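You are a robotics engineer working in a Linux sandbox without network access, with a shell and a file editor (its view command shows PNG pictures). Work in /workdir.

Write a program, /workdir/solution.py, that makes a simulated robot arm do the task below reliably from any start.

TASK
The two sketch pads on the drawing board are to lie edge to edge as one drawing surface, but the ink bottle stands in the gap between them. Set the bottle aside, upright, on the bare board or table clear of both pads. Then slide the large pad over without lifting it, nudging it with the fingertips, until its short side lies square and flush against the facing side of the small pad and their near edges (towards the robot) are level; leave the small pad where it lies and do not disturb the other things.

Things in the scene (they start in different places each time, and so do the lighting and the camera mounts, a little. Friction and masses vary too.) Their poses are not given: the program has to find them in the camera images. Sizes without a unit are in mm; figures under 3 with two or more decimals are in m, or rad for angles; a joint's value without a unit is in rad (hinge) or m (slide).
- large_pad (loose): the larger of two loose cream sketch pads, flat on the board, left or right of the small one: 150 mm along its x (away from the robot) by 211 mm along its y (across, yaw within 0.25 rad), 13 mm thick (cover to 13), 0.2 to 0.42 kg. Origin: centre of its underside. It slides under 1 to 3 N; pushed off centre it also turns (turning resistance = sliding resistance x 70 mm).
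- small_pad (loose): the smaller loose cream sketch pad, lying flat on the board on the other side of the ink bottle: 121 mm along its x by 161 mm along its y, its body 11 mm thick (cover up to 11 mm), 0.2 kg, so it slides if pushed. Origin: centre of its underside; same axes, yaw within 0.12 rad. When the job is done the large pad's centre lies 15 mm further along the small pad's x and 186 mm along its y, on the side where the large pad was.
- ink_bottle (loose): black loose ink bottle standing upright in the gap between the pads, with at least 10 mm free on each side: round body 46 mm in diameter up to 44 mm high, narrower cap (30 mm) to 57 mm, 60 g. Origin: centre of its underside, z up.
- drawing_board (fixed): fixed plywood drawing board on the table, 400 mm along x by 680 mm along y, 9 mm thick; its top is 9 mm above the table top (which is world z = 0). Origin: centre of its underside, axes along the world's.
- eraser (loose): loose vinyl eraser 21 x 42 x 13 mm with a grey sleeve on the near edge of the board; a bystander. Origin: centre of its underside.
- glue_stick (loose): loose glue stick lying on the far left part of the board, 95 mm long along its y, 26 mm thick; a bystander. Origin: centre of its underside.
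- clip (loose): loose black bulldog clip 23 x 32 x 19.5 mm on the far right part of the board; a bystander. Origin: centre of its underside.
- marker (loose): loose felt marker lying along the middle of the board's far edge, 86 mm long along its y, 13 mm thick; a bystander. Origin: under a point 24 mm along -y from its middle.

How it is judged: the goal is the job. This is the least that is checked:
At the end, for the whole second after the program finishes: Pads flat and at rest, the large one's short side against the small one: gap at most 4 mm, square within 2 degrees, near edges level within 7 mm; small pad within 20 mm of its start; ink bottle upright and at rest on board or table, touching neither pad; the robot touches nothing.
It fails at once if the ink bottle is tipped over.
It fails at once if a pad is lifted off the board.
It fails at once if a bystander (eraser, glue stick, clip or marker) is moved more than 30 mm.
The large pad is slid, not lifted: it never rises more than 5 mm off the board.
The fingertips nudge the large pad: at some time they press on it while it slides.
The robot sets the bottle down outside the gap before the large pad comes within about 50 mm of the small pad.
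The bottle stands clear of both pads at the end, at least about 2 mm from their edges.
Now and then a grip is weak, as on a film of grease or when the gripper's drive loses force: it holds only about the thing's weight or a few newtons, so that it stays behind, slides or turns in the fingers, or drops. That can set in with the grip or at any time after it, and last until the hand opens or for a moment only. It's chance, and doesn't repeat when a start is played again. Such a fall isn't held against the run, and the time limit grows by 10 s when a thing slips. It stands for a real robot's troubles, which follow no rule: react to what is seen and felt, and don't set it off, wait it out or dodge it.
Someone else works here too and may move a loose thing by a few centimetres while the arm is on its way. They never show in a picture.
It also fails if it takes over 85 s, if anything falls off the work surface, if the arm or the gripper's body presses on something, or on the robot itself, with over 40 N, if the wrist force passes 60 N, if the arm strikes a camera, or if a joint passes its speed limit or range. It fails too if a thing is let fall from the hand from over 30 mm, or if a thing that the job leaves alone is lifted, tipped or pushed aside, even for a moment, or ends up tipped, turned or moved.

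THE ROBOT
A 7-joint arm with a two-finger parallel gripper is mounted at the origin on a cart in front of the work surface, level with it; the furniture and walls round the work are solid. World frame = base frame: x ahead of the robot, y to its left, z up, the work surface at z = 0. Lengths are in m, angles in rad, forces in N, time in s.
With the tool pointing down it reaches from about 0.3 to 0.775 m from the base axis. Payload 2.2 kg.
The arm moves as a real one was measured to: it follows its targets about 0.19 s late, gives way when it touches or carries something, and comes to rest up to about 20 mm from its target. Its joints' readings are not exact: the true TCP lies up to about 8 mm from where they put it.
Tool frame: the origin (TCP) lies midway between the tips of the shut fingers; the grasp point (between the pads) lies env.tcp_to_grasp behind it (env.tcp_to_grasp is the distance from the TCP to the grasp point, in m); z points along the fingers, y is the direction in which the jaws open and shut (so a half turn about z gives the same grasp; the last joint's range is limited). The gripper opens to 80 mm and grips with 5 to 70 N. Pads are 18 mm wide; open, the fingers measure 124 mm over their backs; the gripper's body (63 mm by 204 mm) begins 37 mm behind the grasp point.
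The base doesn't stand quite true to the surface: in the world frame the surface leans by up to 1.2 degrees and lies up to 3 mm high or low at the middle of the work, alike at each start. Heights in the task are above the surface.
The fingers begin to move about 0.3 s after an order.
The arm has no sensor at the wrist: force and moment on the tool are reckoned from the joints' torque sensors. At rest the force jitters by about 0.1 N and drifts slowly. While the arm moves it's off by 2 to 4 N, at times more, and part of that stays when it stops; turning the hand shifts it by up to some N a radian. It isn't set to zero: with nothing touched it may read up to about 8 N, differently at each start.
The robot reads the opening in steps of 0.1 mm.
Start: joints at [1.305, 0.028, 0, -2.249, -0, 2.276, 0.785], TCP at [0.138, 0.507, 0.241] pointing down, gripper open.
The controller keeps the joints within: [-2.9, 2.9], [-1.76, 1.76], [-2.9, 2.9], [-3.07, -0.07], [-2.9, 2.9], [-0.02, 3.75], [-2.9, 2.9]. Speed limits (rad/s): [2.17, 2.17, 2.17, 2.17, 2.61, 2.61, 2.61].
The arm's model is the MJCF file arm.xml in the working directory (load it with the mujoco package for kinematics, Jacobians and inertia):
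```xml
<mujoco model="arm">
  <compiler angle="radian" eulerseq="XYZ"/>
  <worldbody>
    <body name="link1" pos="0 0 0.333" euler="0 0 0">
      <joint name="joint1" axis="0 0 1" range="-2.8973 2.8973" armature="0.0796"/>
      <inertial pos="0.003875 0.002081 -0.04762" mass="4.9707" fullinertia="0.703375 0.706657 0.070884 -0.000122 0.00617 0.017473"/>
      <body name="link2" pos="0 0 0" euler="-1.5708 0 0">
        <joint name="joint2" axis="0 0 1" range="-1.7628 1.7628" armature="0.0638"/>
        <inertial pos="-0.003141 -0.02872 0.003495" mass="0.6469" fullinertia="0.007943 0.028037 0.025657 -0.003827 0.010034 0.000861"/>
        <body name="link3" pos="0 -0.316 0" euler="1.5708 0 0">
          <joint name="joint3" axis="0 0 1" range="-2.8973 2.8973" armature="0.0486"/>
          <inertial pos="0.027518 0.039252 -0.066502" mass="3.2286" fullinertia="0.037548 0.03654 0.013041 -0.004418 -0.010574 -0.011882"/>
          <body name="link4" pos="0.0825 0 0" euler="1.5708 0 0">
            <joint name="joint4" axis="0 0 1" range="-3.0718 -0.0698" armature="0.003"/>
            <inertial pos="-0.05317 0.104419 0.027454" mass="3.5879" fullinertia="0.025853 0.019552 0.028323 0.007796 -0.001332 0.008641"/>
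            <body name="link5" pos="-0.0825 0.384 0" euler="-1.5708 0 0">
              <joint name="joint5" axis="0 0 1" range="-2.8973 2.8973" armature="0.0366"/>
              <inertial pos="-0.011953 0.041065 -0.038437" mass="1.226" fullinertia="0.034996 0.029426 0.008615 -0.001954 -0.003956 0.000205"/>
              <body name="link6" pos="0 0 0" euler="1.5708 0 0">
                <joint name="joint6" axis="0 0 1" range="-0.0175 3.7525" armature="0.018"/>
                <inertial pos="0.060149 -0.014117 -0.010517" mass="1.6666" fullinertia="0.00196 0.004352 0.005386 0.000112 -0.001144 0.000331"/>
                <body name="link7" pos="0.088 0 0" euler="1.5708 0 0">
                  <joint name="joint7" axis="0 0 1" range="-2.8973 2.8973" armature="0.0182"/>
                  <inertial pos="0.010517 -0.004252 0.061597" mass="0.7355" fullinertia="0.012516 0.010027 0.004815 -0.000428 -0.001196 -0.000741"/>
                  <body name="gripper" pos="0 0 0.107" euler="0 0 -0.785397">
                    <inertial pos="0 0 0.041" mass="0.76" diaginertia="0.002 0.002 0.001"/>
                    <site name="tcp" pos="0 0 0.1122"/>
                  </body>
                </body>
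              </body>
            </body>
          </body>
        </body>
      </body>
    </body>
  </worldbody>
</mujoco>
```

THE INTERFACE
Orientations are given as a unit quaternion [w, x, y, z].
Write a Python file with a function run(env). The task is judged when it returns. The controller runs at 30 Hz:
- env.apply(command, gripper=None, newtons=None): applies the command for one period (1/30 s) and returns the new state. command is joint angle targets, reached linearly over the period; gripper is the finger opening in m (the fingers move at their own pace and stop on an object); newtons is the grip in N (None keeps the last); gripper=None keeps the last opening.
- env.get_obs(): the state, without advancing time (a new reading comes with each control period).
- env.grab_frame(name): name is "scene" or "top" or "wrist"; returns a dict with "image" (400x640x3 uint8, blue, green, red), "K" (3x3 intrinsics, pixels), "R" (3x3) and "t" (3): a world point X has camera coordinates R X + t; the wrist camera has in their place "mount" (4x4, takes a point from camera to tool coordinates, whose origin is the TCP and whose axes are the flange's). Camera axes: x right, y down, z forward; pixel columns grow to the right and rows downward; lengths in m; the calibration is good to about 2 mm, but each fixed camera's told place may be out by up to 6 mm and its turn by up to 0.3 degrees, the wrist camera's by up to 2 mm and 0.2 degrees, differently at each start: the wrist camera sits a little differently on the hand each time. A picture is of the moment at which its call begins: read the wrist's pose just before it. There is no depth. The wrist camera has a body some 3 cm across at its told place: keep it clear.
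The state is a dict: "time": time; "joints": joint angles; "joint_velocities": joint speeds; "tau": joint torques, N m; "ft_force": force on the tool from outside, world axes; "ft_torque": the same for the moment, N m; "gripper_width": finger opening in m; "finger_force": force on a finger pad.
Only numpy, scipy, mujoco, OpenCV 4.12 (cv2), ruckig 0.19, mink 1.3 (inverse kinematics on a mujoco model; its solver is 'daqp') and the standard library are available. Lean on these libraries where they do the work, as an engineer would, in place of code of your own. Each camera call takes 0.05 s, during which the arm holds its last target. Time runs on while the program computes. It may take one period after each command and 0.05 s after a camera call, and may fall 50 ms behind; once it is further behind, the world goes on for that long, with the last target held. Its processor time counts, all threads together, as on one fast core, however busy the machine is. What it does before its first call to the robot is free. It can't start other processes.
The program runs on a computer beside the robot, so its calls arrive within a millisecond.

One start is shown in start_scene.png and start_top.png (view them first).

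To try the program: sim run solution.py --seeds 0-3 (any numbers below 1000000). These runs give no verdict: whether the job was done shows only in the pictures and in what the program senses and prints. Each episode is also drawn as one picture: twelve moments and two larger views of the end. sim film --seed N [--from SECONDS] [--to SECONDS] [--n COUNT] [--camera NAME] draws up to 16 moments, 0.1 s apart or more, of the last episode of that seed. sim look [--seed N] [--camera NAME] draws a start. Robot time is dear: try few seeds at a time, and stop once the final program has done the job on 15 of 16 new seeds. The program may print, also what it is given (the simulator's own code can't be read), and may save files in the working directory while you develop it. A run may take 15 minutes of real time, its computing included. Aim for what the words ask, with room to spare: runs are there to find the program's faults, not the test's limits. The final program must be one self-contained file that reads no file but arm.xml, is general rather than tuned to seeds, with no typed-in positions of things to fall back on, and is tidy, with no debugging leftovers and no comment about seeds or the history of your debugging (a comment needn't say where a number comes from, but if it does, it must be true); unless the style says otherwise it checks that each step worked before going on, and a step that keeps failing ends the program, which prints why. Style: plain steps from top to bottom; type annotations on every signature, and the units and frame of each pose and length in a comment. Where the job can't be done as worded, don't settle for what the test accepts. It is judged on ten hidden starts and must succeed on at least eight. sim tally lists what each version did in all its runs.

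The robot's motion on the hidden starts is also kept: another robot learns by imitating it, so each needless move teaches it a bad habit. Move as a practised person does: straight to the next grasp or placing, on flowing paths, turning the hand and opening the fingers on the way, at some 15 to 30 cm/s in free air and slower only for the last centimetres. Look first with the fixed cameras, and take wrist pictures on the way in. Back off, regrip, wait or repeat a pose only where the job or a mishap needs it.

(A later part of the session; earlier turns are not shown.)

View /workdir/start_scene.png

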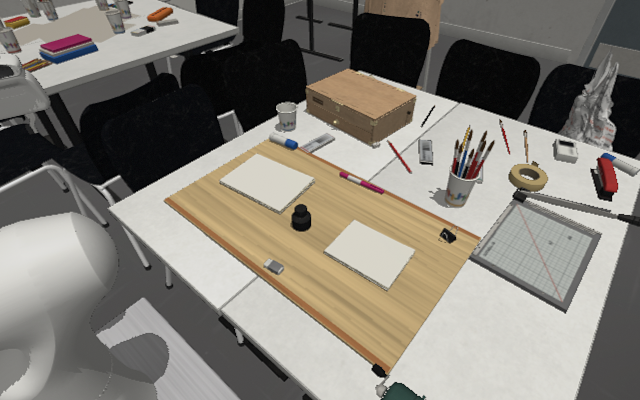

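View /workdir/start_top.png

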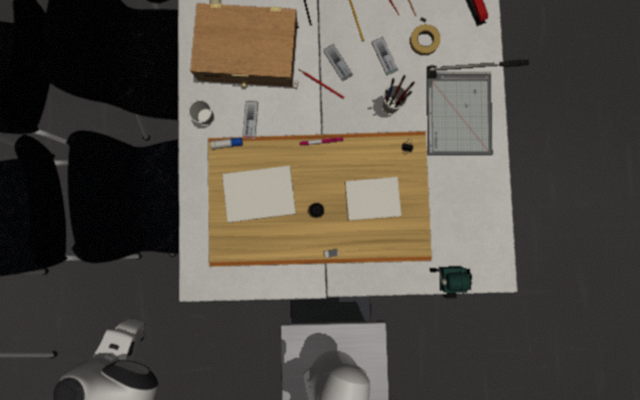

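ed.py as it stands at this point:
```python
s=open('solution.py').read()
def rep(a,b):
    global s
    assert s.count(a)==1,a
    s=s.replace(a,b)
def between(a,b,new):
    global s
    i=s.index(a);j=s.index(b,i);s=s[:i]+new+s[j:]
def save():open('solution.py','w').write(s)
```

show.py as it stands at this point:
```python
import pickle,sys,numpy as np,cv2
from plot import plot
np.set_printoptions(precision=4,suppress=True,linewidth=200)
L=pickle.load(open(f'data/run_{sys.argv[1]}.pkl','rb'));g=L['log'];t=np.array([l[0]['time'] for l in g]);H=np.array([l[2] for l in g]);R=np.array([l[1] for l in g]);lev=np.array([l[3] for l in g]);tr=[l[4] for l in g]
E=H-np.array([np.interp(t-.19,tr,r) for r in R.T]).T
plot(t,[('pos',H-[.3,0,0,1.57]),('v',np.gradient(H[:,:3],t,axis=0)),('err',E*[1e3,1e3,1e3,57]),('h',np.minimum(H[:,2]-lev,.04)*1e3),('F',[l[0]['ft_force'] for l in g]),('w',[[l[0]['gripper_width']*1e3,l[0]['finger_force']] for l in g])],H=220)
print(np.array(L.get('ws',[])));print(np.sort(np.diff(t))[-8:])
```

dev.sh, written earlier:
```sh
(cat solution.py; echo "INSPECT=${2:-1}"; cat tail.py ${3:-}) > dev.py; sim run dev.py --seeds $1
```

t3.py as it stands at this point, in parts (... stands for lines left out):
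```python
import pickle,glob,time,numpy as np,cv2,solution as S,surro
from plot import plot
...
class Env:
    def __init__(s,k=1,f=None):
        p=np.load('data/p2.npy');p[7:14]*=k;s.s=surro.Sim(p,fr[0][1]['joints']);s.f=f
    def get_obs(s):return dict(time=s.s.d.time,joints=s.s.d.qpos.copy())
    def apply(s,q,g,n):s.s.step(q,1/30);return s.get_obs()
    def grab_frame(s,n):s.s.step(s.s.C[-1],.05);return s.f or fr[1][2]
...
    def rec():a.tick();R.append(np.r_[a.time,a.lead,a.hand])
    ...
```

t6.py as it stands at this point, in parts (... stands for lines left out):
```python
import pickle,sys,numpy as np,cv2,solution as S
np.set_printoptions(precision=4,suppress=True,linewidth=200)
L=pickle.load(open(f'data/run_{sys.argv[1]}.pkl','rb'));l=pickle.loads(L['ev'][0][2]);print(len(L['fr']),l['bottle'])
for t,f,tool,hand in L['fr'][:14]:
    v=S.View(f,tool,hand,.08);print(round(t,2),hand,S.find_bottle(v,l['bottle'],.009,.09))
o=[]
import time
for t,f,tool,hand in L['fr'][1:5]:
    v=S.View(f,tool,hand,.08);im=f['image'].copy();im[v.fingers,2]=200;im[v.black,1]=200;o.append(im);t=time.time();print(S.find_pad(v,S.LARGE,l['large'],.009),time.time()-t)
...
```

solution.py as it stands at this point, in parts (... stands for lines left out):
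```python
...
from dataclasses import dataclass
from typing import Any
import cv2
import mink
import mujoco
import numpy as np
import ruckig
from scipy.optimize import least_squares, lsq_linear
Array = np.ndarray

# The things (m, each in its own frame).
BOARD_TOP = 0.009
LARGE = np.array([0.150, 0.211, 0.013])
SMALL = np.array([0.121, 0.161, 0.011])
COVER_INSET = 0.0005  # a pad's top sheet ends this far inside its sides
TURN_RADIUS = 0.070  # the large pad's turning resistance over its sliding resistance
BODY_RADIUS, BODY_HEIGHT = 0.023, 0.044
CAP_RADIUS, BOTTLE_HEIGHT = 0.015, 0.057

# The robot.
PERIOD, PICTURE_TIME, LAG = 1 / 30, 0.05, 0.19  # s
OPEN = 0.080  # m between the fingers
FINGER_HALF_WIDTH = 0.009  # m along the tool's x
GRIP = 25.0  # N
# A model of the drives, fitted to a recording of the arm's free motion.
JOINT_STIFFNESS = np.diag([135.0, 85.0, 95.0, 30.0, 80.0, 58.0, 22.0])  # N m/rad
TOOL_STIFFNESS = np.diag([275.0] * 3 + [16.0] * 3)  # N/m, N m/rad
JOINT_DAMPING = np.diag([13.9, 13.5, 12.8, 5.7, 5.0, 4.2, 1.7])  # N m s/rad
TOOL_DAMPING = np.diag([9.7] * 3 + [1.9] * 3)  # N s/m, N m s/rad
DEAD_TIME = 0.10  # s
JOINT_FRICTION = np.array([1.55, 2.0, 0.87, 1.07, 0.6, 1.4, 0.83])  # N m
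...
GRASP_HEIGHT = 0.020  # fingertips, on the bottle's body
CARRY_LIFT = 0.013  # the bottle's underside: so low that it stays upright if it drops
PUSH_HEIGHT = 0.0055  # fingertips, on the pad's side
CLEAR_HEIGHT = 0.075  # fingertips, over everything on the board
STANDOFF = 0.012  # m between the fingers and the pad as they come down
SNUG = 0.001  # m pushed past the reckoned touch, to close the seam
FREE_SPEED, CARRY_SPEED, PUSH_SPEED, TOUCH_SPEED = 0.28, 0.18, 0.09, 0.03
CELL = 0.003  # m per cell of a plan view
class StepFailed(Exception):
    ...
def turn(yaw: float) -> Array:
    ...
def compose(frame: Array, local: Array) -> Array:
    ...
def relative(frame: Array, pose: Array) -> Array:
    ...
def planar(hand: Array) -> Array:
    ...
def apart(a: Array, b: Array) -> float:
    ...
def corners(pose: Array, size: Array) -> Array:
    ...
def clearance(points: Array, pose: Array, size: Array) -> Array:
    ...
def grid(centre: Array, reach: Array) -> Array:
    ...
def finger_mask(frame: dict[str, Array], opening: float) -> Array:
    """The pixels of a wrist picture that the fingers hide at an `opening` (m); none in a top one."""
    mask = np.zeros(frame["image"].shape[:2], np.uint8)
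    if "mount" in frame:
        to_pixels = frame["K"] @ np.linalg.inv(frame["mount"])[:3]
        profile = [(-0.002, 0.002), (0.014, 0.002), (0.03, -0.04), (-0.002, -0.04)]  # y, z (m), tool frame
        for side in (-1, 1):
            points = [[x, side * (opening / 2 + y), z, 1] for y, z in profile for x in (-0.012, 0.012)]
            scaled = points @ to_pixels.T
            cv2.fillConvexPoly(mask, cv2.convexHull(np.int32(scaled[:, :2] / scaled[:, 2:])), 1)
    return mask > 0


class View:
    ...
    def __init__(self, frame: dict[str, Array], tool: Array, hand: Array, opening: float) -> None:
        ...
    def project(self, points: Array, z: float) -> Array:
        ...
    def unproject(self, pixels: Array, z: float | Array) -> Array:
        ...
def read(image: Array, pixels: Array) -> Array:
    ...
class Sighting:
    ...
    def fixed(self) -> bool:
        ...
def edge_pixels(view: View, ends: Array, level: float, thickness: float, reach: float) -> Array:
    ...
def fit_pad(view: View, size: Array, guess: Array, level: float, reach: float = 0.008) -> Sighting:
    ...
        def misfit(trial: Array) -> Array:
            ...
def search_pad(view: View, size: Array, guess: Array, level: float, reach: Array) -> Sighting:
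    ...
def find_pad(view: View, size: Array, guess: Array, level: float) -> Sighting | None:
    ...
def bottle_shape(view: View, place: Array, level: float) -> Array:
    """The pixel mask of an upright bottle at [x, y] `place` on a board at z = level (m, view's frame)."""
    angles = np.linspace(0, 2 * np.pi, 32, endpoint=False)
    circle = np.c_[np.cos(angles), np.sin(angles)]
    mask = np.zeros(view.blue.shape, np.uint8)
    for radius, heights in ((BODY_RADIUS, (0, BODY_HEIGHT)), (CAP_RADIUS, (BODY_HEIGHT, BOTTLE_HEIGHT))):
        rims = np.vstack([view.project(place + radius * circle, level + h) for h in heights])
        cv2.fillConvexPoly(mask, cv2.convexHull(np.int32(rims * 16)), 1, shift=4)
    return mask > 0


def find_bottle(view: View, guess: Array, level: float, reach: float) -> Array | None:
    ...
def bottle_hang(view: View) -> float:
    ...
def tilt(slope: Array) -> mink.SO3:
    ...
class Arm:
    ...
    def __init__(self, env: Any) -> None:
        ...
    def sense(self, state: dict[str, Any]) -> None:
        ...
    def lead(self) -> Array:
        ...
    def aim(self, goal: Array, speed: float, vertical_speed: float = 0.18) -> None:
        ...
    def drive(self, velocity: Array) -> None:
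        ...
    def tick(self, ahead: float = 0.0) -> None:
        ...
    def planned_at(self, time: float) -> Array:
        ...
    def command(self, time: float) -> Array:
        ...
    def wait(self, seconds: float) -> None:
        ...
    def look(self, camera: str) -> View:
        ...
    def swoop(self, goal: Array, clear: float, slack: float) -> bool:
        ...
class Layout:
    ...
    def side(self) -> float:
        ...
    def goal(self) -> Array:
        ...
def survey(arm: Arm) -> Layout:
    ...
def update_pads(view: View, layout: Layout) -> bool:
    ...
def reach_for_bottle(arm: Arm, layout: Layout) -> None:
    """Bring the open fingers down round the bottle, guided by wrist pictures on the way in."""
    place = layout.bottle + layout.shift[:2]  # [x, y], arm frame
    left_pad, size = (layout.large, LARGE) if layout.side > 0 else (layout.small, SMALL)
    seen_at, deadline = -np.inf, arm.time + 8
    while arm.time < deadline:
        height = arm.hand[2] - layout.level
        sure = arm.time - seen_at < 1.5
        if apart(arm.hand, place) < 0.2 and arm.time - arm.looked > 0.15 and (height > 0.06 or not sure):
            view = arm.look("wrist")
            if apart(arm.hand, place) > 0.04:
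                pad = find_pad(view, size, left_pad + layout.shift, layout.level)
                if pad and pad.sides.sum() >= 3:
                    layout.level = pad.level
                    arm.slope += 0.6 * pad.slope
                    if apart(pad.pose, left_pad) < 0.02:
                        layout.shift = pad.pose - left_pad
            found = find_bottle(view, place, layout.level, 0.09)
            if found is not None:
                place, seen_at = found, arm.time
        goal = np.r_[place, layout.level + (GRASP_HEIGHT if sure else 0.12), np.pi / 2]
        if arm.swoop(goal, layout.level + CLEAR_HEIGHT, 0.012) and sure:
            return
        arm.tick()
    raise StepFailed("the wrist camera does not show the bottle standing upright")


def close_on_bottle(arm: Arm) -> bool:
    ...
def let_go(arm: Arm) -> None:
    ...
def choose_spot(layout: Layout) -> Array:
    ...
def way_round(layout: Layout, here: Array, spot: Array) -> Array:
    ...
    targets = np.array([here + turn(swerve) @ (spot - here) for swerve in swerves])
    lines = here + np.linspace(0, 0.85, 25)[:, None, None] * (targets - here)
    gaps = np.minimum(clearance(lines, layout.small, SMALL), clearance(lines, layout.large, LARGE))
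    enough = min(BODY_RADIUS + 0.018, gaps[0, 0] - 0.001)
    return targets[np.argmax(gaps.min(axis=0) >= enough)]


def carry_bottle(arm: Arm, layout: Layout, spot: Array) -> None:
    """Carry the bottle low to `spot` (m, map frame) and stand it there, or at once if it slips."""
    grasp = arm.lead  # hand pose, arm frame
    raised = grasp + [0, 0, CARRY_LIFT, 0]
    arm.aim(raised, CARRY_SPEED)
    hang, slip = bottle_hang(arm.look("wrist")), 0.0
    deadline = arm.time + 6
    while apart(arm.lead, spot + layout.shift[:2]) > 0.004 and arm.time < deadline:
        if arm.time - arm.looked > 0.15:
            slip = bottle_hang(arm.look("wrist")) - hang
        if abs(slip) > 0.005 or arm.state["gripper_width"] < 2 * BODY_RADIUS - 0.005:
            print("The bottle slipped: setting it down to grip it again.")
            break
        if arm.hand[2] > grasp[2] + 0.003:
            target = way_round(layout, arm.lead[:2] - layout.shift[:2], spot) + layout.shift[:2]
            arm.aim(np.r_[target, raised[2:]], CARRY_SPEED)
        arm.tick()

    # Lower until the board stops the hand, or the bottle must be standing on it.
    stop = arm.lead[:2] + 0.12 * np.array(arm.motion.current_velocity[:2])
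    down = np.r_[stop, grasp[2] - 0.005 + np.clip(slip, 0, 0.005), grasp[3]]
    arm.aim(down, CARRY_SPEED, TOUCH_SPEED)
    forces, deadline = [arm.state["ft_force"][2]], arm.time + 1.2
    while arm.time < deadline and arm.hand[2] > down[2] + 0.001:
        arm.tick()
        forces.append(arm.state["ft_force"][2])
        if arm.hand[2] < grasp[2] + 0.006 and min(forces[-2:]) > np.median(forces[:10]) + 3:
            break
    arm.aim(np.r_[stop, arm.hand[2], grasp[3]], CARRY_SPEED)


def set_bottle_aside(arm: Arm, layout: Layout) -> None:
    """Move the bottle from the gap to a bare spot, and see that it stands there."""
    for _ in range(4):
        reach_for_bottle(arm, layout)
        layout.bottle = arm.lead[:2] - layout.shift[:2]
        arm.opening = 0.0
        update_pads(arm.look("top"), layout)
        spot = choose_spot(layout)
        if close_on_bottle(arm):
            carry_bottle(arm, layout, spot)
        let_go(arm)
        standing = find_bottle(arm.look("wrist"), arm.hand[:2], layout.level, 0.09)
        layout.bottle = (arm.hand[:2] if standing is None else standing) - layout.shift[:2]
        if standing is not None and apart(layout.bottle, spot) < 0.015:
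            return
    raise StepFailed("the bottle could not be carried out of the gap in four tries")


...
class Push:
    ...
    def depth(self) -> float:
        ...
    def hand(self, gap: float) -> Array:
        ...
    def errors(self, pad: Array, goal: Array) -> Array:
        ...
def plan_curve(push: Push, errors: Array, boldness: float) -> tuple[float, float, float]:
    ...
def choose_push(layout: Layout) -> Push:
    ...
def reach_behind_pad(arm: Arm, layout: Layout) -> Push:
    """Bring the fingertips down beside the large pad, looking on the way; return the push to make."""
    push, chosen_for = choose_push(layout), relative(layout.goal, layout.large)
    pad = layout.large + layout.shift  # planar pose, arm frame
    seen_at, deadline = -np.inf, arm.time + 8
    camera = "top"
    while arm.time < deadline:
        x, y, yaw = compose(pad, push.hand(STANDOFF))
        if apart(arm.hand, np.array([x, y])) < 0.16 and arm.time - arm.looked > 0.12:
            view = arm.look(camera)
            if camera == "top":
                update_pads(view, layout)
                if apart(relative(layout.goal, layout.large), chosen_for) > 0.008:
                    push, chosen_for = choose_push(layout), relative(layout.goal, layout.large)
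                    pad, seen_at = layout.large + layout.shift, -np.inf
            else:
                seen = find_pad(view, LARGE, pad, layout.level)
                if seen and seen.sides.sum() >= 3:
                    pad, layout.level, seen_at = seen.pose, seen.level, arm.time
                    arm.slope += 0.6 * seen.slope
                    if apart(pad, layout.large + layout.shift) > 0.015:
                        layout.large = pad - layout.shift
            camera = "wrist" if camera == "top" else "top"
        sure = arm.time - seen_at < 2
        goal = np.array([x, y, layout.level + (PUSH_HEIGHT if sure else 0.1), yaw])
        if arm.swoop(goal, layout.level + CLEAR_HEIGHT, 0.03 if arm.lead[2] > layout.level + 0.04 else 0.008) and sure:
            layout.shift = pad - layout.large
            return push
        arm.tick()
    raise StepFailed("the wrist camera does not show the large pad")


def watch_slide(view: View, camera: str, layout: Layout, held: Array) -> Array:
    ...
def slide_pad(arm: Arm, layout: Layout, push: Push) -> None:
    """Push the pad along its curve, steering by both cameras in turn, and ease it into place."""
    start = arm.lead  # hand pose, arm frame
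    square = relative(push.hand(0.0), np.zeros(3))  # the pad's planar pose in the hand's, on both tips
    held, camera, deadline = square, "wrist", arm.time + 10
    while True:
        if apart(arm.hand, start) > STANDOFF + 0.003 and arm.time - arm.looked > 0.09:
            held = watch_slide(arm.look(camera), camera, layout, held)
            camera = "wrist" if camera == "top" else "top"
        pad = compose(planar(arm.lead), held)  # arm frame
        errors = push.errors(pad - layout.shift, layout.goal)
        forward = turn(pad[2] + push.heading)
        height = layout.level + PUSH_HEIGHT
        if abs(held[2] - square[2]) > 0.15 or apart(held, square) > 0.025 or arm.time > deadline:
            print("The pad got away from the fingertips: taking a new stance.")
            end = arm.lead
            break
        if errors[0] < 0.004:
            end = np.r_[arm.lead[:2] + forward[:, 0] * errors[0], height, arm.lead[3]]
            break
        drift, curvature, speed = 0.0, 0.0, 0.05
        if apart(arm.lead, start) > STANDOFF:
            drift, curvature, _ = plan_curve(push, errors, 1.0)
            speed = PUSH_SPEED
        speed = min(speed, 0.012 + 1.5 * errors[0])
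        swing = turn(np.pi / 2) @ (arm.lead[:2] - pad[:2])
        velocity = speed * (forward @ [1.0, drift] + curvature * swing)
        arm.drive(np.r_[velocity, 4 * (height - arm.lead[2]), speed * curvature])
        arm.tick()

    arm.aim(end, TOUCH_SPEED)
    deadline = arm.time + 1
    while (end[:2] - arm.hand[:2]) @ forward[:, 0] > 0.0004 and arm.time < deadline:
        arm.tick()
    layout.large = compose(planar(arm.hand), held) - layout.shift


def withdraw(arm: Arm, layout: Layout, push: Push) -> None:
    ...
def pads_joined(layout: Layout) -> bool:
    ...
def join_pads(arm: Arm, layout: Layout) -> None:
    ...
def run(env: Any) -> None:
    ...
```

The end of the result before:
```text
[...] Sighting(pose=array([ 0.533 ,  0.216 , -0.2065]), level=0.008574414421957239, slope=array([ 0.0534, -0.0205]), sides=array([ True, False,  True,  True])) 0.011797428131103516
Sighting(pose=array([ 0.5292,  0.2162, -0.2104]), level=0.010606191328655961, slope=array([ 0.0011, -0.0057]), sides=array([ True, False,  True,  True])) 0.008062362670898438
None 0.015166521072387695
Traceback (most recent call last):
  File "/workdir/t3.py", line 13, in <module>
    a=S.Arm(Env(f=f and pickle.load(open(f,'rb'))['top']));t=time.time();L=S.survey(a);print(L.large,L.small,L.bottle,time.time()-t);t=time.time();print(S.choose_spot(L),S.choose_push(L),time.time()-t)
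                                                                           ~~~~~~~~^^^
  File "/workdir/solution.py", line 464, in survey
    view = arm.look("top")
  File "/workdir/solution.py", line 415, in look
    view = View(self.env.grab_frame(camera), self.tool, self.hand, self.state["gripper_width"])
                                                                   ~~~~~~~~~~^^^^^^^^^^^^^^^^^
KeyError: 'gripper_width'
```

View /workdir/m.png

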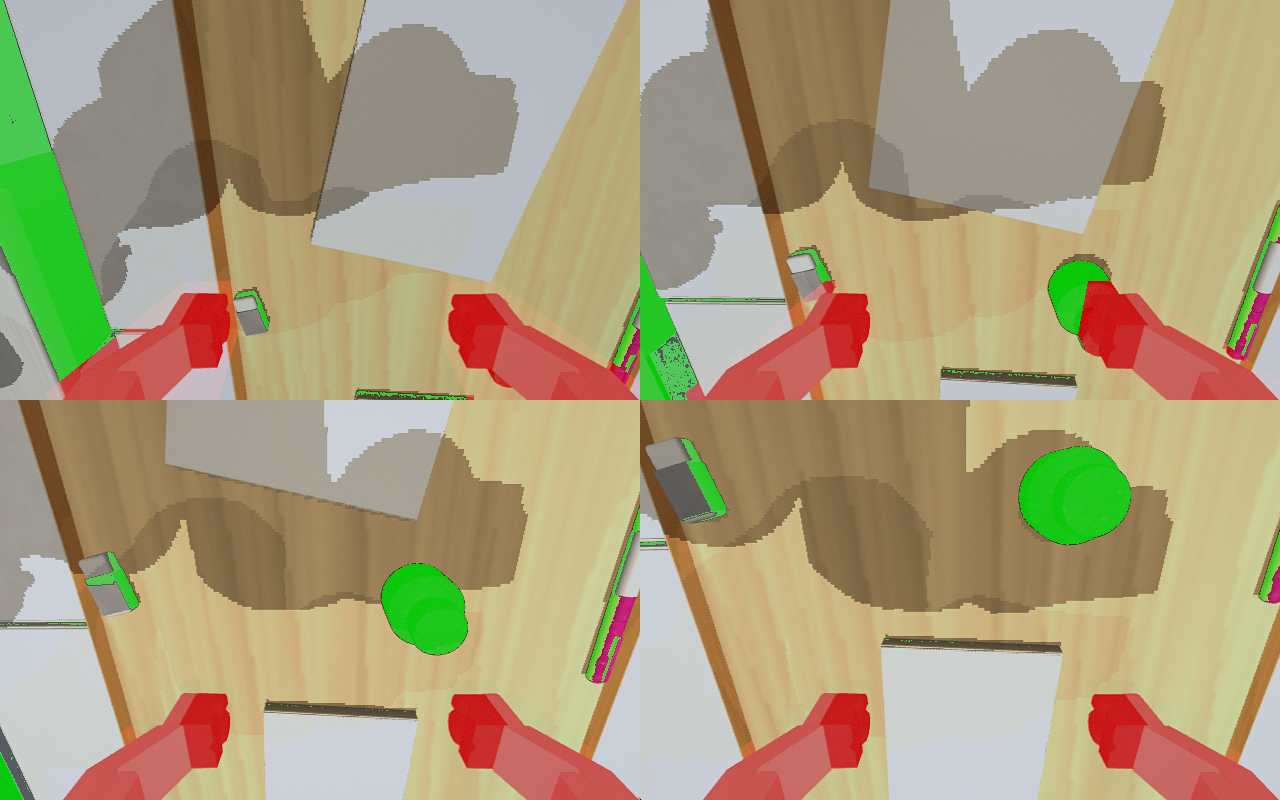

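```bash
cd /workdir; python - <<'E'
from ed import *
rep("[(-0.002, 0.002), (0.014, 0.002), (0.03, -0.04), (-0.002, -0.04)]","[(-0.002, 0.001), (0.013, 0.001), (0.027, -0.04), (0.0, -0.04)]")
rep("for x in (-0.012, 0.012)","for x in (-0.011, 0.011)")
rep("apart(arm.hand, place) < 0.2 and","apart(arm.hand, place) < 0.16 and")
rep("arm.slope += 0.6 * pad.slope","arm.square_up(pad)")
rep("arm.slope += 0.6 * seen.slope","arm.square_up(seen)")
rep("    @property\n    def lead",'''    def square_up(self, seen: Sighting) -> None:
        """Correct the board's slope from a wrist picture, to hold both fingertips equally high."""
        self.slope = np.clip(self.slope + 0.5 * seen.slope, -0.03, 0.03)

    @property
    def lead''')
save()
E
sed -i 's/joints=s.s.d.qpos.copy())/joints=s.s.d.qpos.copy(),gripper_width=.08)/' t3.py
sh dev.sh 5 | tee out.txt; python show.py $(awk '/ id /{print $2}' out.txt)
```

View /workdir/p.png

```text
seed 5: ran (22.54 s, 0.14 s of it while the program computed)
  peaks (forces smoothed over 0.04 s; joint_speed as a share of its limit): {'wrist_N': 3.65, 'joint_speed': 0.41}
  printed:
    0.08 survey [0.1379 0.5062 0.2393 1.3049] lev 0.0090 sl [0. 0.] sh [0. 0. 0.] off [-0.0362  0.157  -0.1632] 
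    3.42 reach_for_bottle [0.5902 0.0497 0.0472 1.5686] lev 0.0104 sl [ 0.03   -0.0143] sh [0.0017 0.0043 0.0236] off [-0.0362  0.157  -0.1632] 
    3.51 choose_spot [0.5905 0.0498 0.0387 1.5687] lev 0.0104 sl [ 0.03   -0.0143] sh [0.0017 0.0043 0.0236] off [-0.0364  0.1561 -0.1637] [ 0.4012 -0.081 ]
    4.21 close_on_bottle [0.5886 0.0464 0.0287 1.569 ] lev 0.0104 sl [ 0.03   -0.0143] sh [0.0017 0.0043 0.0236] off [-0.0364  0.1561 -0.1637] True
    6.97 carry_bottle [ 0.4008 -0.0802  0.0264  1.5665] lev 0.0104 sl [ 0.03   -0.0143] sh [0.0017 0.0043 0.0236] off [-0.0364  0.1561 -0.1637] 
    7.47 let_go [ 0.4014 -0.0813  0.0269  1.5642] lev 0.0104 sl [ 0.03   -0.0143] sh [0.0017 0.0043 0.0236] off [-0.0364  0.1561 -0.1637] 
    9.22 reach_for_bottle [ 0.4023 -0.0798  0.044   1.5641] lev 0.0104 sl [ 0.03   -0.0143] sh [0.0017 0.0043 0.0236] off [-0.0364  0.1561 -0.1637] 
    9.31 choose_spot [ 0.4016 -0.0795  0.035   1.5644] lev 0.0104 sl [ 0.03   -0.0143] sh [0.0017 0.0043 0.0236] off [-0.0361  0.1569 -0.1631] [ 0.3982 -0.084 ]
    10.01 close_on_bottle [ 0.3996 -0.0782  0.0284  1.5707] lev 0.0104 sl [ 0.03   -0.0143] sh [0.0017 0.0043 0.0236] off [-0.0361  0.1569 -0.1631] True
    10.82 carry_bottle [ 0.3972 -0.0808  0.0283  1.5685] lev 0.0104 sl [ 0.03   -0.0143] sh [0.0017 0.0043 0.0236] off [-0.0361  0.1569 -0.1631] 
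    11.32 let_go [ 0.3971 -0.0806  0.0284  1.5689] lev 0.0104 sl [ 0.03   -0.0143] sh [0.0017 0.0043 0.0236] off [-0.0361  0.1569 -0.1631] 
    13.07 reach_for_bottle [ 0.3996 -0.0818  0.0457  1.5642] lev 0.0104 sl [ 0.03   -0.0143] sh [0.0017 0.0043 0.0236] off [-0.0361  0.1569 -0.1631] 
    13.16 choose_spot [ 0.399  -0.0818  0.036   1.5646] lev 0.0104 sl [ 0.03   -0.0143] sh [0.0017 0.0043 0.0236] off [-0.0361  0.1569 -0.163 ] [ 0.3952 -0.087 ]
    13.86 close_on_bottle [ 0.3965 -0.0812  0.028   1.5699] lev 0.0104 sl [ 0.03   -0.0143] sh [0.0017 0.0043 0.0236] off [-0.0361  0.1569 -0.163 ] True
    14.74 carry_bottle [ 0.3944 -0.0812  0.028   1.5707] lev 0.0104 sl [ 0.03   -0.0143] sh [0.0017 0.0043 0.0236] off [-0.0361  0.1569 -0.163 ] 
    15.24 let_go [ 0.3945 -0.0812  0.0281  1.5705] lev 0.0104 sl [ 0.03   -0.0143] sh [0.0017 0.0043 0.0236] off [-0.0361  0.1569 -0.163 ] 
    16.99 reach_for_bottle [ 0.3966 -0.0827  0.0454  1.564 ] lev 0.0104 sl [ 0.03   -0.0143] sh [0.0017 0.0043 0.0236] off [-0.0361  0.1569 -0.163 ] 
    17.07 choose_spot [ 0.396  -0.0827  0.0358  1.5643] lev 0.0104 sl [ 0.03   -0.0143] sh [0.0017 0.0043 0.0236] off [-0.0358  0.1569 -0.1638] [ 0.3922 -0.087 ]
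    17.77 close_on_bottle [ 0.3938 -0.0812  0.028   1.5705] lev 0.0104 sl [ 0.03   -0.0143] sh [0.0017 0.0043 0.0236] off [-0.0358  0.1569 -0.1638] True
    18.66 carry_bottle [ 0.391  -0.0828  0.0279  1.5694] lev 0.0104 sl [ 0.03   -0.0143] sh [0.0017 0.0043 0.0236] off [-0.0358  0.1569 -0.1638] 
    19.16 let_go [ 0.3912 -0.0828  0.0281  1.5695] lev 0.0104 sl [ 0.03   -0.0143] sh [0.0017 0.0043 0.0236] off [-0.0358  0.1569 -0.1638] 
    Stopped: the bottle could not be carried out of the gap in four tries.
    small moved [-0.0001  0.0001  0.0007]
    id 836024
seed 5 drawn, picture: /workdir/pics/film_6_5.png
1 run
[]
[0.0834 0.0834 0.0834 0.0834 0.0834 0.0834 0.0834 0.1417]
```

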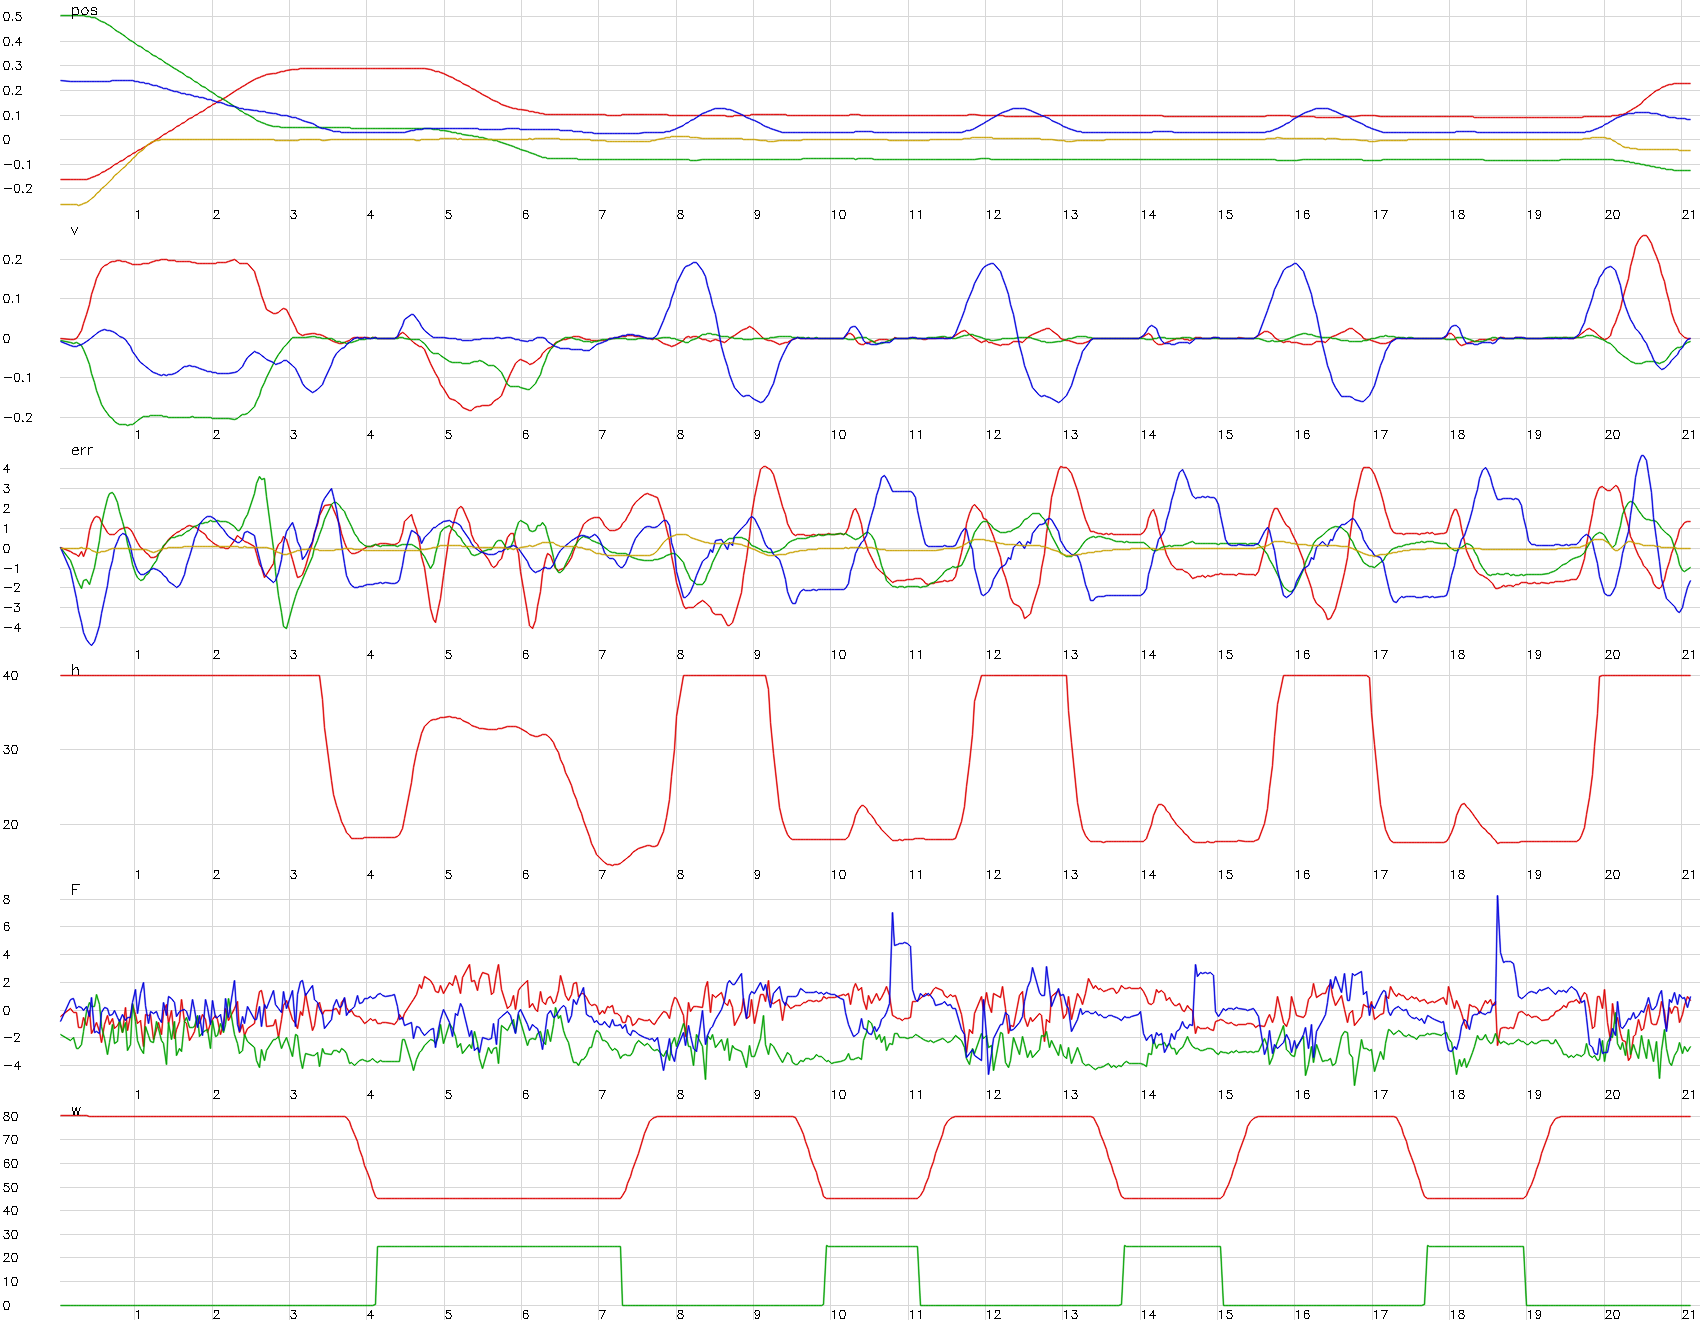

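```bash
cd /workdir; cat > t6.py <<'E'
import pickle,sys,numpy as np,cv2,solution as S
np.set_printoptions(precision=4,suppress=True,linewidth=200)
L=pickle.load(open(f'data/run_{sys.argv[1]}.pkl','rb'));o=[]
for t,f,tool,hand,w in L['fr']:
    if t>9.3 or 'mount' not in f:continue
    v=S.View(f,tool,hand,w);b=S.find_bottle(v,hand[:2],.0104,.12);print(round(t,2),hand,w,b,S.find_bottle(v,hand[:2],.004,.12),S.bottle_hang(v))
    im=f['image'].copy();im[v.fingers,2]=160;im[v.black,1]+=80;m=S.bottle_shape(v,hand[:2] if b is None else b,.0104 if t<5 else .004)
    cv2.drawContours(im,cv2.findContours(np.uint8(m),0,1)[0],-1,(255,0,0));cv2.putText(im,'%.2f'%t,(5,25),0,1,0)
    if 2.9<t<4.5 or 6<t<8.3:o.append(im)
o+=[o[0]*0]*9
cv2.imwrite('m.png',cv2.resize(np.vstack([np.hstack(o[i:i+3]) for i in (0,3,6)]),None,fx=.8,fy=.8))
E
python t6.py 836024
```

View /workdir/m.png

```text
2.21 [0.4796 0.1503 0.1406 1.5725] 0.08004 None None 0.0
2.46 [0.5279 0.1004 0.1212 1.5717] 0.08004 [0.5891 0.0479] [0.5912 0.0434] 0.0
2.71 [0.5632 0.0622 0.1111 1.5713] 0.08004 [0.5874 0.0473] [0.5887 0.0435] 0.028941407799720764
2.96 [0.58   0.0492 0.0962 1.5652] 0.08004 [0.5878 0.0465] [0.5885 0.0428] 0.06000000238418579
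3.21 [0.5878 0.0492 0.0755 1.5699] 0.08004 [0.5883 0.0463] [0.5888 0.0417] 0.05153125151991844
4.24 [0.5885 0.0464 0.0287 1.5691] 0.04512 [0.5886 0.0461] [0.589  0.0424] 0.01270312536507845
4.49 [0.5897 0.0465 0.0312 1.5691] 0.04512 [0.5899 0.0448] [0.5903 0.0409] 0.01270312536507845
4.74 [0.5872 0.0457 0.0435 1.5698] 0.04512 [0.5882 0.036 ] [0.5885 0.0315] 0.01270312536507845
4.99 [0.5675 0.037  0.0448 1.5731] 0.04512 [0.5685 0.0263] [0.5689 0.0217] 0.01270312536507845
5.24 [0.5288 0.0225 0.0444 1.5725] 0.04512 [0.5299 0.012 ] [0.5302 0.0074] 0.01270312536507845
5.49 [0.4847 0.0075 0.0432 1.5716] 0.04512 [ 0.4856 -0.002 ] [ 0.4859 -0.0066] 0.01270312536507845
5.74 [ 0.4441 -0.0099  0.0433  1.571 ] 0.04512 [ 0.4451 -0.0195] [ 0.4454 -0.0241] 0.01270312536507845
5.99 [ 0.4214 -0.0387  0.0433  1.5715] 0.04512 [ 0.4223 -0.0483] [ 0.4227 -0.0528] 0.01270312536507845
7.51 [ 0.4016 -0.0813  0.0271  1.5642] 0.06420000000000001 None [ 0.4001 -0.0813] 0.01576562598347664
7.76 [ 0.4017 -0.0814  0.0276  1.5689] 0.0798 None [ 0.4001 -0.0815] 0.016403809189796448
8.01 [ 0.3981 -0.0812  0.0448  1.583 ] 0.08004 [ 0.3992 -0.0777] [ 0.4    -0.0836] 0.03268750011920929
8.26 [ 0.3977 -0.0828  0.0891  1.5787] 0.08004 [ 0.3984 -0.0792] [ 0.3988 -0.0828] 0.06000000238418579
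8.51 [ 0.3969 -0.0804  0.1247  1.5746] 0.08004 [ 0.3975 -0.0796] [ 0.3978 -0.0827] 0.0599365271627903
8.76 [ 0.3962 -0.0793  0.1133  1.5751] 0.08004 [ 0.3978 -0.0794] [ 0.3982 -0.0827] 0.06000000238418579
9.01 [ 0.4014 -0.0796  0.0772  1.5696] 0.08004 [ 0.3989 -0.0789] [ 0.3992 -0.0832] 0.0592343769967556
```

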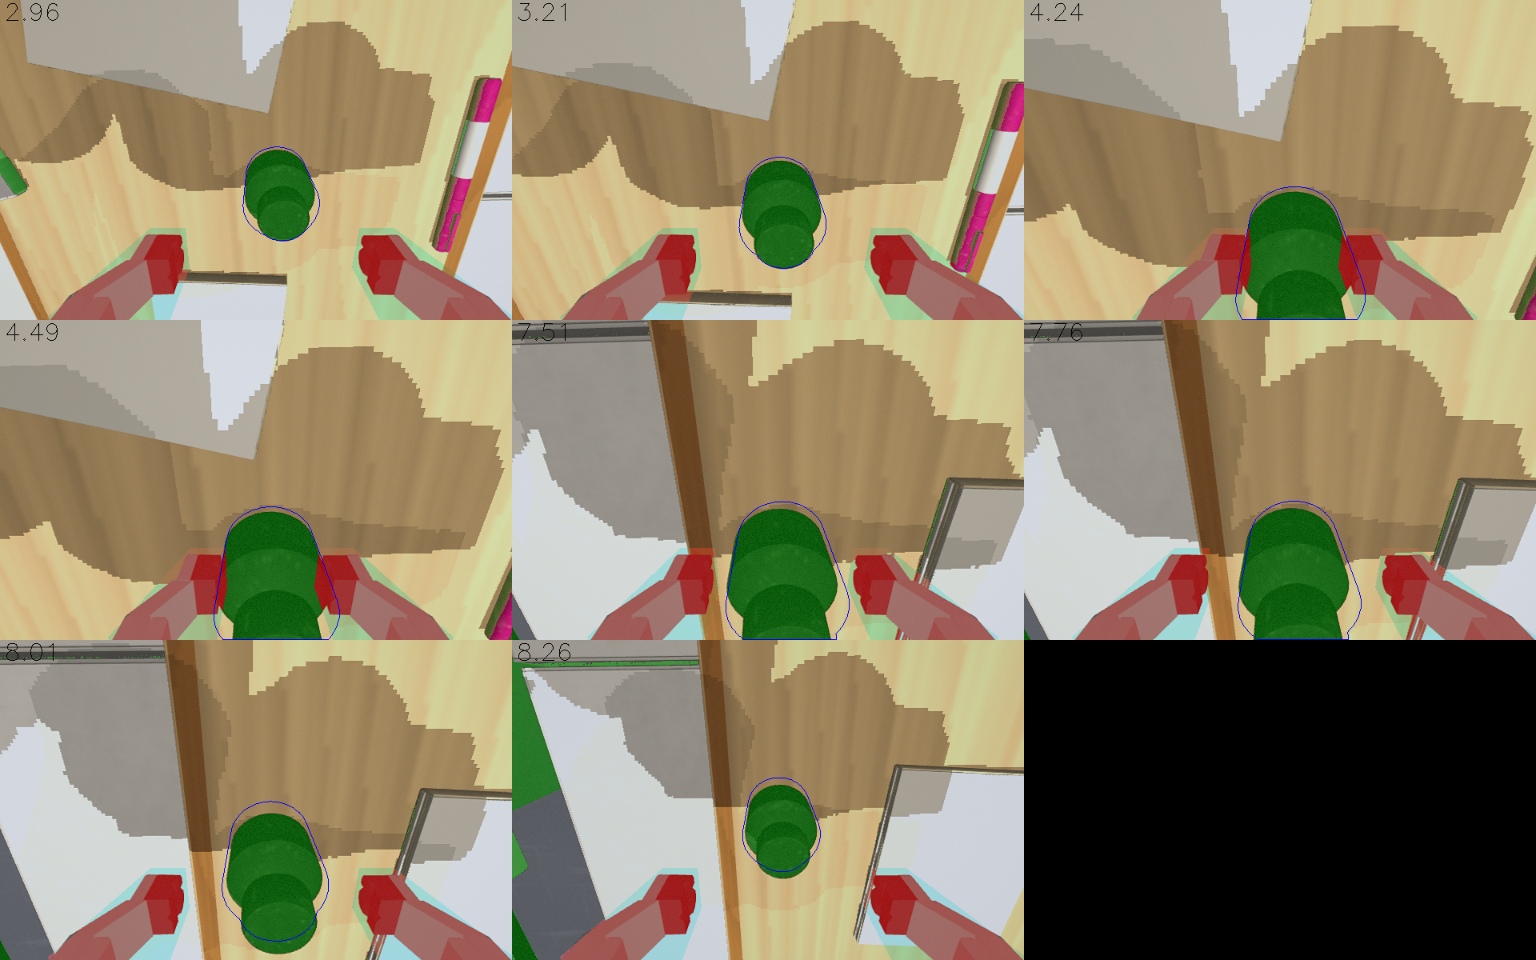

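```bash
cd /workdir; python - <<'E'
from ed import *
rep("""BODY_RADIUS, BODY_HEIGHT = 0.023, 0.044
CAP_RADIUS, BOTTLE_HEIGHT = 0.015, 0.057
""","""BODY_RADIUS, BOTTLE_HEIGHT = 0.023, 0.057
BODY_RINGS = [(0.0215, 0.0), (0.0225, 0.031), (0.014, 0.042)]  # (radius, height) of its outline
CAP_RINGS = [(0.015, 0.044), (0.015, BOTTLE_HEIGHT)]
""")
between("    for radius, heights in","        cv2.fillConvexPoly(mask, cv2.convexHull(np.int32(rims","""    for rings in (BODY_RINGS, CAP_RINGS):
        rims = np.vstack([view.project(place + radius * circle, level + height) for radius, height in rings])
""")
between("    # Lower until the board","def set_bottle_aside",'''    stand_bottle(arm, grasp[2] + np.clip(slip, 0, CARRY_LIFT))
    layout.level += np.clip(arm.hand[2] - grasp[2] - max(slip, 0), -0.008, 0.008)


''')
rep("def carry_bottle",'''def stand_bottle(arm: Arm, expected: float) -> None:
    """Lower the bottle until the board stops the hand, at about z = `expected` (m, arm frame)."""
    stop = arm.lead[:2] + 0.12 * np.array(arm.motion.current_velocity[:2])  # [x, y], arm frame
    down = np.r_[stop, expected - 0.012, arm.lead[3]]  # hand pose, arm frame
    arm.aim(down, CARRY_SPEED, TOUCH_SPEED)
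    forces, heights = [arm.state["ft_force"][2]] * 4, [arm.hand[2]] * 4
    deadline = arm.time + 1.5
    while arm.time < deadline and arm.hand[2] > down[2] + 0.001:
        arm.tick()
        forces.append(arm.state["ft_force"][2])
        heights.append(arm.hand[2])
        pressed = min(forces[-2:]) > np.median(forces[-12:-2]) + 2.5
        stalled = heights[-2] - heights[-1] < 0.0003 and arm.hand[2] - arm.lead[2] > 0.004
        if pressed and stalled:
            break
    arm.aim(np.r_[stop, arm.hand[2], down[3]], CARRY_SPEED)


def carry_bottle''')
rep("forward = turn(pad[2] + push.heading)","forward = turn(pad[2] - layout.shift[2] + push.heading)")
rep("GRASP_HEIGHT if sure else 0.12","GRASP_HEIGHT if sure else 0.1")
rep("        reach_for_bottle(arm, layout)\n","        reach_for_bottle(arm, layout)\n")
rep("and arm.time - arm.looked > 0.15 and (height > 0.06 or not sure):","and (arm.time - arm.looked > 0.15 if height > 0.06 else not sure):")
save()
E
python t6.py 836024 | tail -8;  sh dev.sh 5 | tee out.txt; python show.py $(awk '/ id /{print $2}' out.txt)
```

View /workdir/p.png

```text
5.99 [ 0.4214 -0.0387  0.0433  1.5715] 0.04512 [ 0.4219 -0.0487] None 0.01270312536507845
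7.51 [ 0.4016 -0.0813  0.0271  1.5642] 0.06420000000000001 [ 0.3999 -0.0788] [ 0.4002 -0.083 ] 0.01576562598347664
7.76 [ 0.4017 -0.0814  0.0276  1.5689] 0.0798 [ 0.3999 -0.0788] [ 0.4003 -0.083 ] 0.016403809189796448
8.01 [ 0.3981 -0.0812  0.0448  1.583 ] 0.08004 [ 0.3993 -0.0776] [ 0.4    -0.0835] 0.03268750011920929
8.26 [ 0.3977 -0.0828  0.0891  1.5787] 0.08004 [ 0.3984 -0.0792] [ 0.3989 -0.0829] 0.06000000238418579
8.51 [ 0.3969 -0.0804  0.1247  1.5746] 0.08004 [ 0.3976 -0.08  ] [ 0.3979 -0.0829] 0.0599365271627903
8.76 [ 0.3962 -0.0793  0.1133  1.5751] 0.08004 [ 0.3979 -0.0796] [ 0.3983 -0.0829] 0.06000000238418579
9.01 [ 0.4014 -0.0796  0.0772  1.5696] 0.08004 [ 0.3989 -0.0789] [ 0.3992 -0.0831] 0.0592343769967556
seed 5: ran (18.73 s, 0.05 s of it while the program computed)
  peaks (forces smoothed over 0.04 s; joint_speed as a share of its limit): {'wrist_N': 1.99, 'joint_speed': 0.37}
  printed:
    0.08 survey [0.1379 0.5062 0.2393 1.3049] lev 0.0090 sl [0. 0.] sh [0. 0. 0.] off [-0.0362  0.157  -0.1632] 
    3.27 reach_for_bottle [0.5874 0.0456 0.0429 1.5689] lev 0.0102 sl [ 0.03   -0.0139] sh [0.002  0.0044 0.0237] off [-0.0362  0.157  -0.1632] 
    3.35 choose_spot [0.5879 0.047  0.0356 1.57  ] lev 0.0102 sl [ 0.03   -0.0139] sh [0.002  0.0044 0.0237] off [-0.0366  0.156  -0.1634] [ 0.4012 -0.081 ]
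    4.05 close_on_bottle [0.5877 0.0479 0.0289 1.5713] lev 0.0102 sl [ 0.03   -0.0139] sh [0.002  0.0044 0.0237] off [-0.0366  0.156  -0.1634] True
    7.45 carry_bottle [ 0.4007 -0.0807  0.0194  1.5708] lev 0.0022 sl [ 0.03   -0.0139] sh [0.002  0.0044 0.0237] off [-0.0366  0.156  -0.1634] 
    7.95 let_go [ 0.4004 -0.0808  0.0193  1.5709] lev 0.0022 sl [ 0.03   -0.0139] sh [0.002  0.0044 0.0237] off [-0.0366  0.156  -0.1634] 
    11.07 reach_behind_pad [0.5456 0.3437 0.0245 1.3563] lev 0.0091 sl [ 0.0296 -0.0074] sh [0.0064 0.0033 0.0224] off [-0.036   0.1576 -0.1646] Push(heading=-1.5707963267948966, offset=np.float64(-0.015), closing=True)
    14.17 slide_pad [0.5477 0.1698 0.0138 1.5455] lev 0.0091 sl [ 0.0296 -0.0074] sh [0.0073 0.0036 0.0212] off [-0.0009 -0.0007  0.0178] 
    14.97 withdraw [0.5495 0.2408 0.064  1.5441] lev 0.0091 sl [ 0.0296 -0.0074] sh [0.0073 0.0036 0.0212] off [-0.0009 -0.0007  0.0178] 
    15.05 pads_joined [0.5485 0.2516 0.074  1.5438] lev 0.0091 sl [ 0.0296 -0.0074] sh [0.0073 0.0036 0.0212] off [-0.0001 -0.0026  0.0092] 
    Done: the bottle stands aside and the pads lie edge to edge.
    small moved [ 0.     -0.0001  0.0088]
    id 836024
seed 5 drawn, picture: /workdir/pics/film_7_5.png
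1 run
[[11.75   -0.1145 -0.015  -1.5708  0.0064  0.0033  0.0224  0.0091 -0.0368  0.1522 -0.1494]
 [11.9333 -0.1145 -0.015  -1.5708  0.0065  0.0031  0.0236  0.0091 -0.0393  0.1401 -0.0582]
 [12.1167 -0.1135 -0.0149 -1.5737  0.0065  0.0031  0.0236  0.0091 -0.0407  0.1258  0.0735]
 [12.3    -0.1135 -0.0149 -1.5737  0.0065  0.0034  0.0222  0.0091 -0.0411  0.1093  0.1817]
 [12.4833 -0.1129 -0.0151 -1.5732  0.0065  0.0034  0.0222  0.0091 -0.0388  0.0943  0.2561]
 [12.6667 -0.1129 -0.0151 -1.5732  0.0066  0.0037  0.0212  0.0091 -0.0334  0.0781  0.2949]
 [12.85   -0.1126 -0.0149 -1.5734  0.0066  0.0037  0.0212  0.0091 -0.0261  0.0627  0.2937]
 [13.0333 -0.1126 -0.0149 -1.5734  0.0067  0.0038  0.0208  0.0091 -0.0169  0.048   0.2559]
 [13.2167 -0.1125 -0.0149 -1.5718  0.0067  0.0038  0.0208  0.0091 -0.0093  0.0355  0.1914]
 [13.4    -0.1125 -0.0149 -1.5718  0.007   0.0038  0.0215  0.0091 -0.0043  0.0247  0.121 ]
 [13.5833 -0.1129 -0.0152 -1.5728  0.007   0.0038  0.0215  0.0091 -0.0012  0.0154  0.0664]
 [13.7667 -0.1129 -0.0152 -1.5728  0.0073  0.0036  0.0212  0.0091 -0.0004  0.0092  0.0377]]
[0.0834 0.0834 0.0834 0.0834 0.0834 0.0834 0.0834 0.1334]
```

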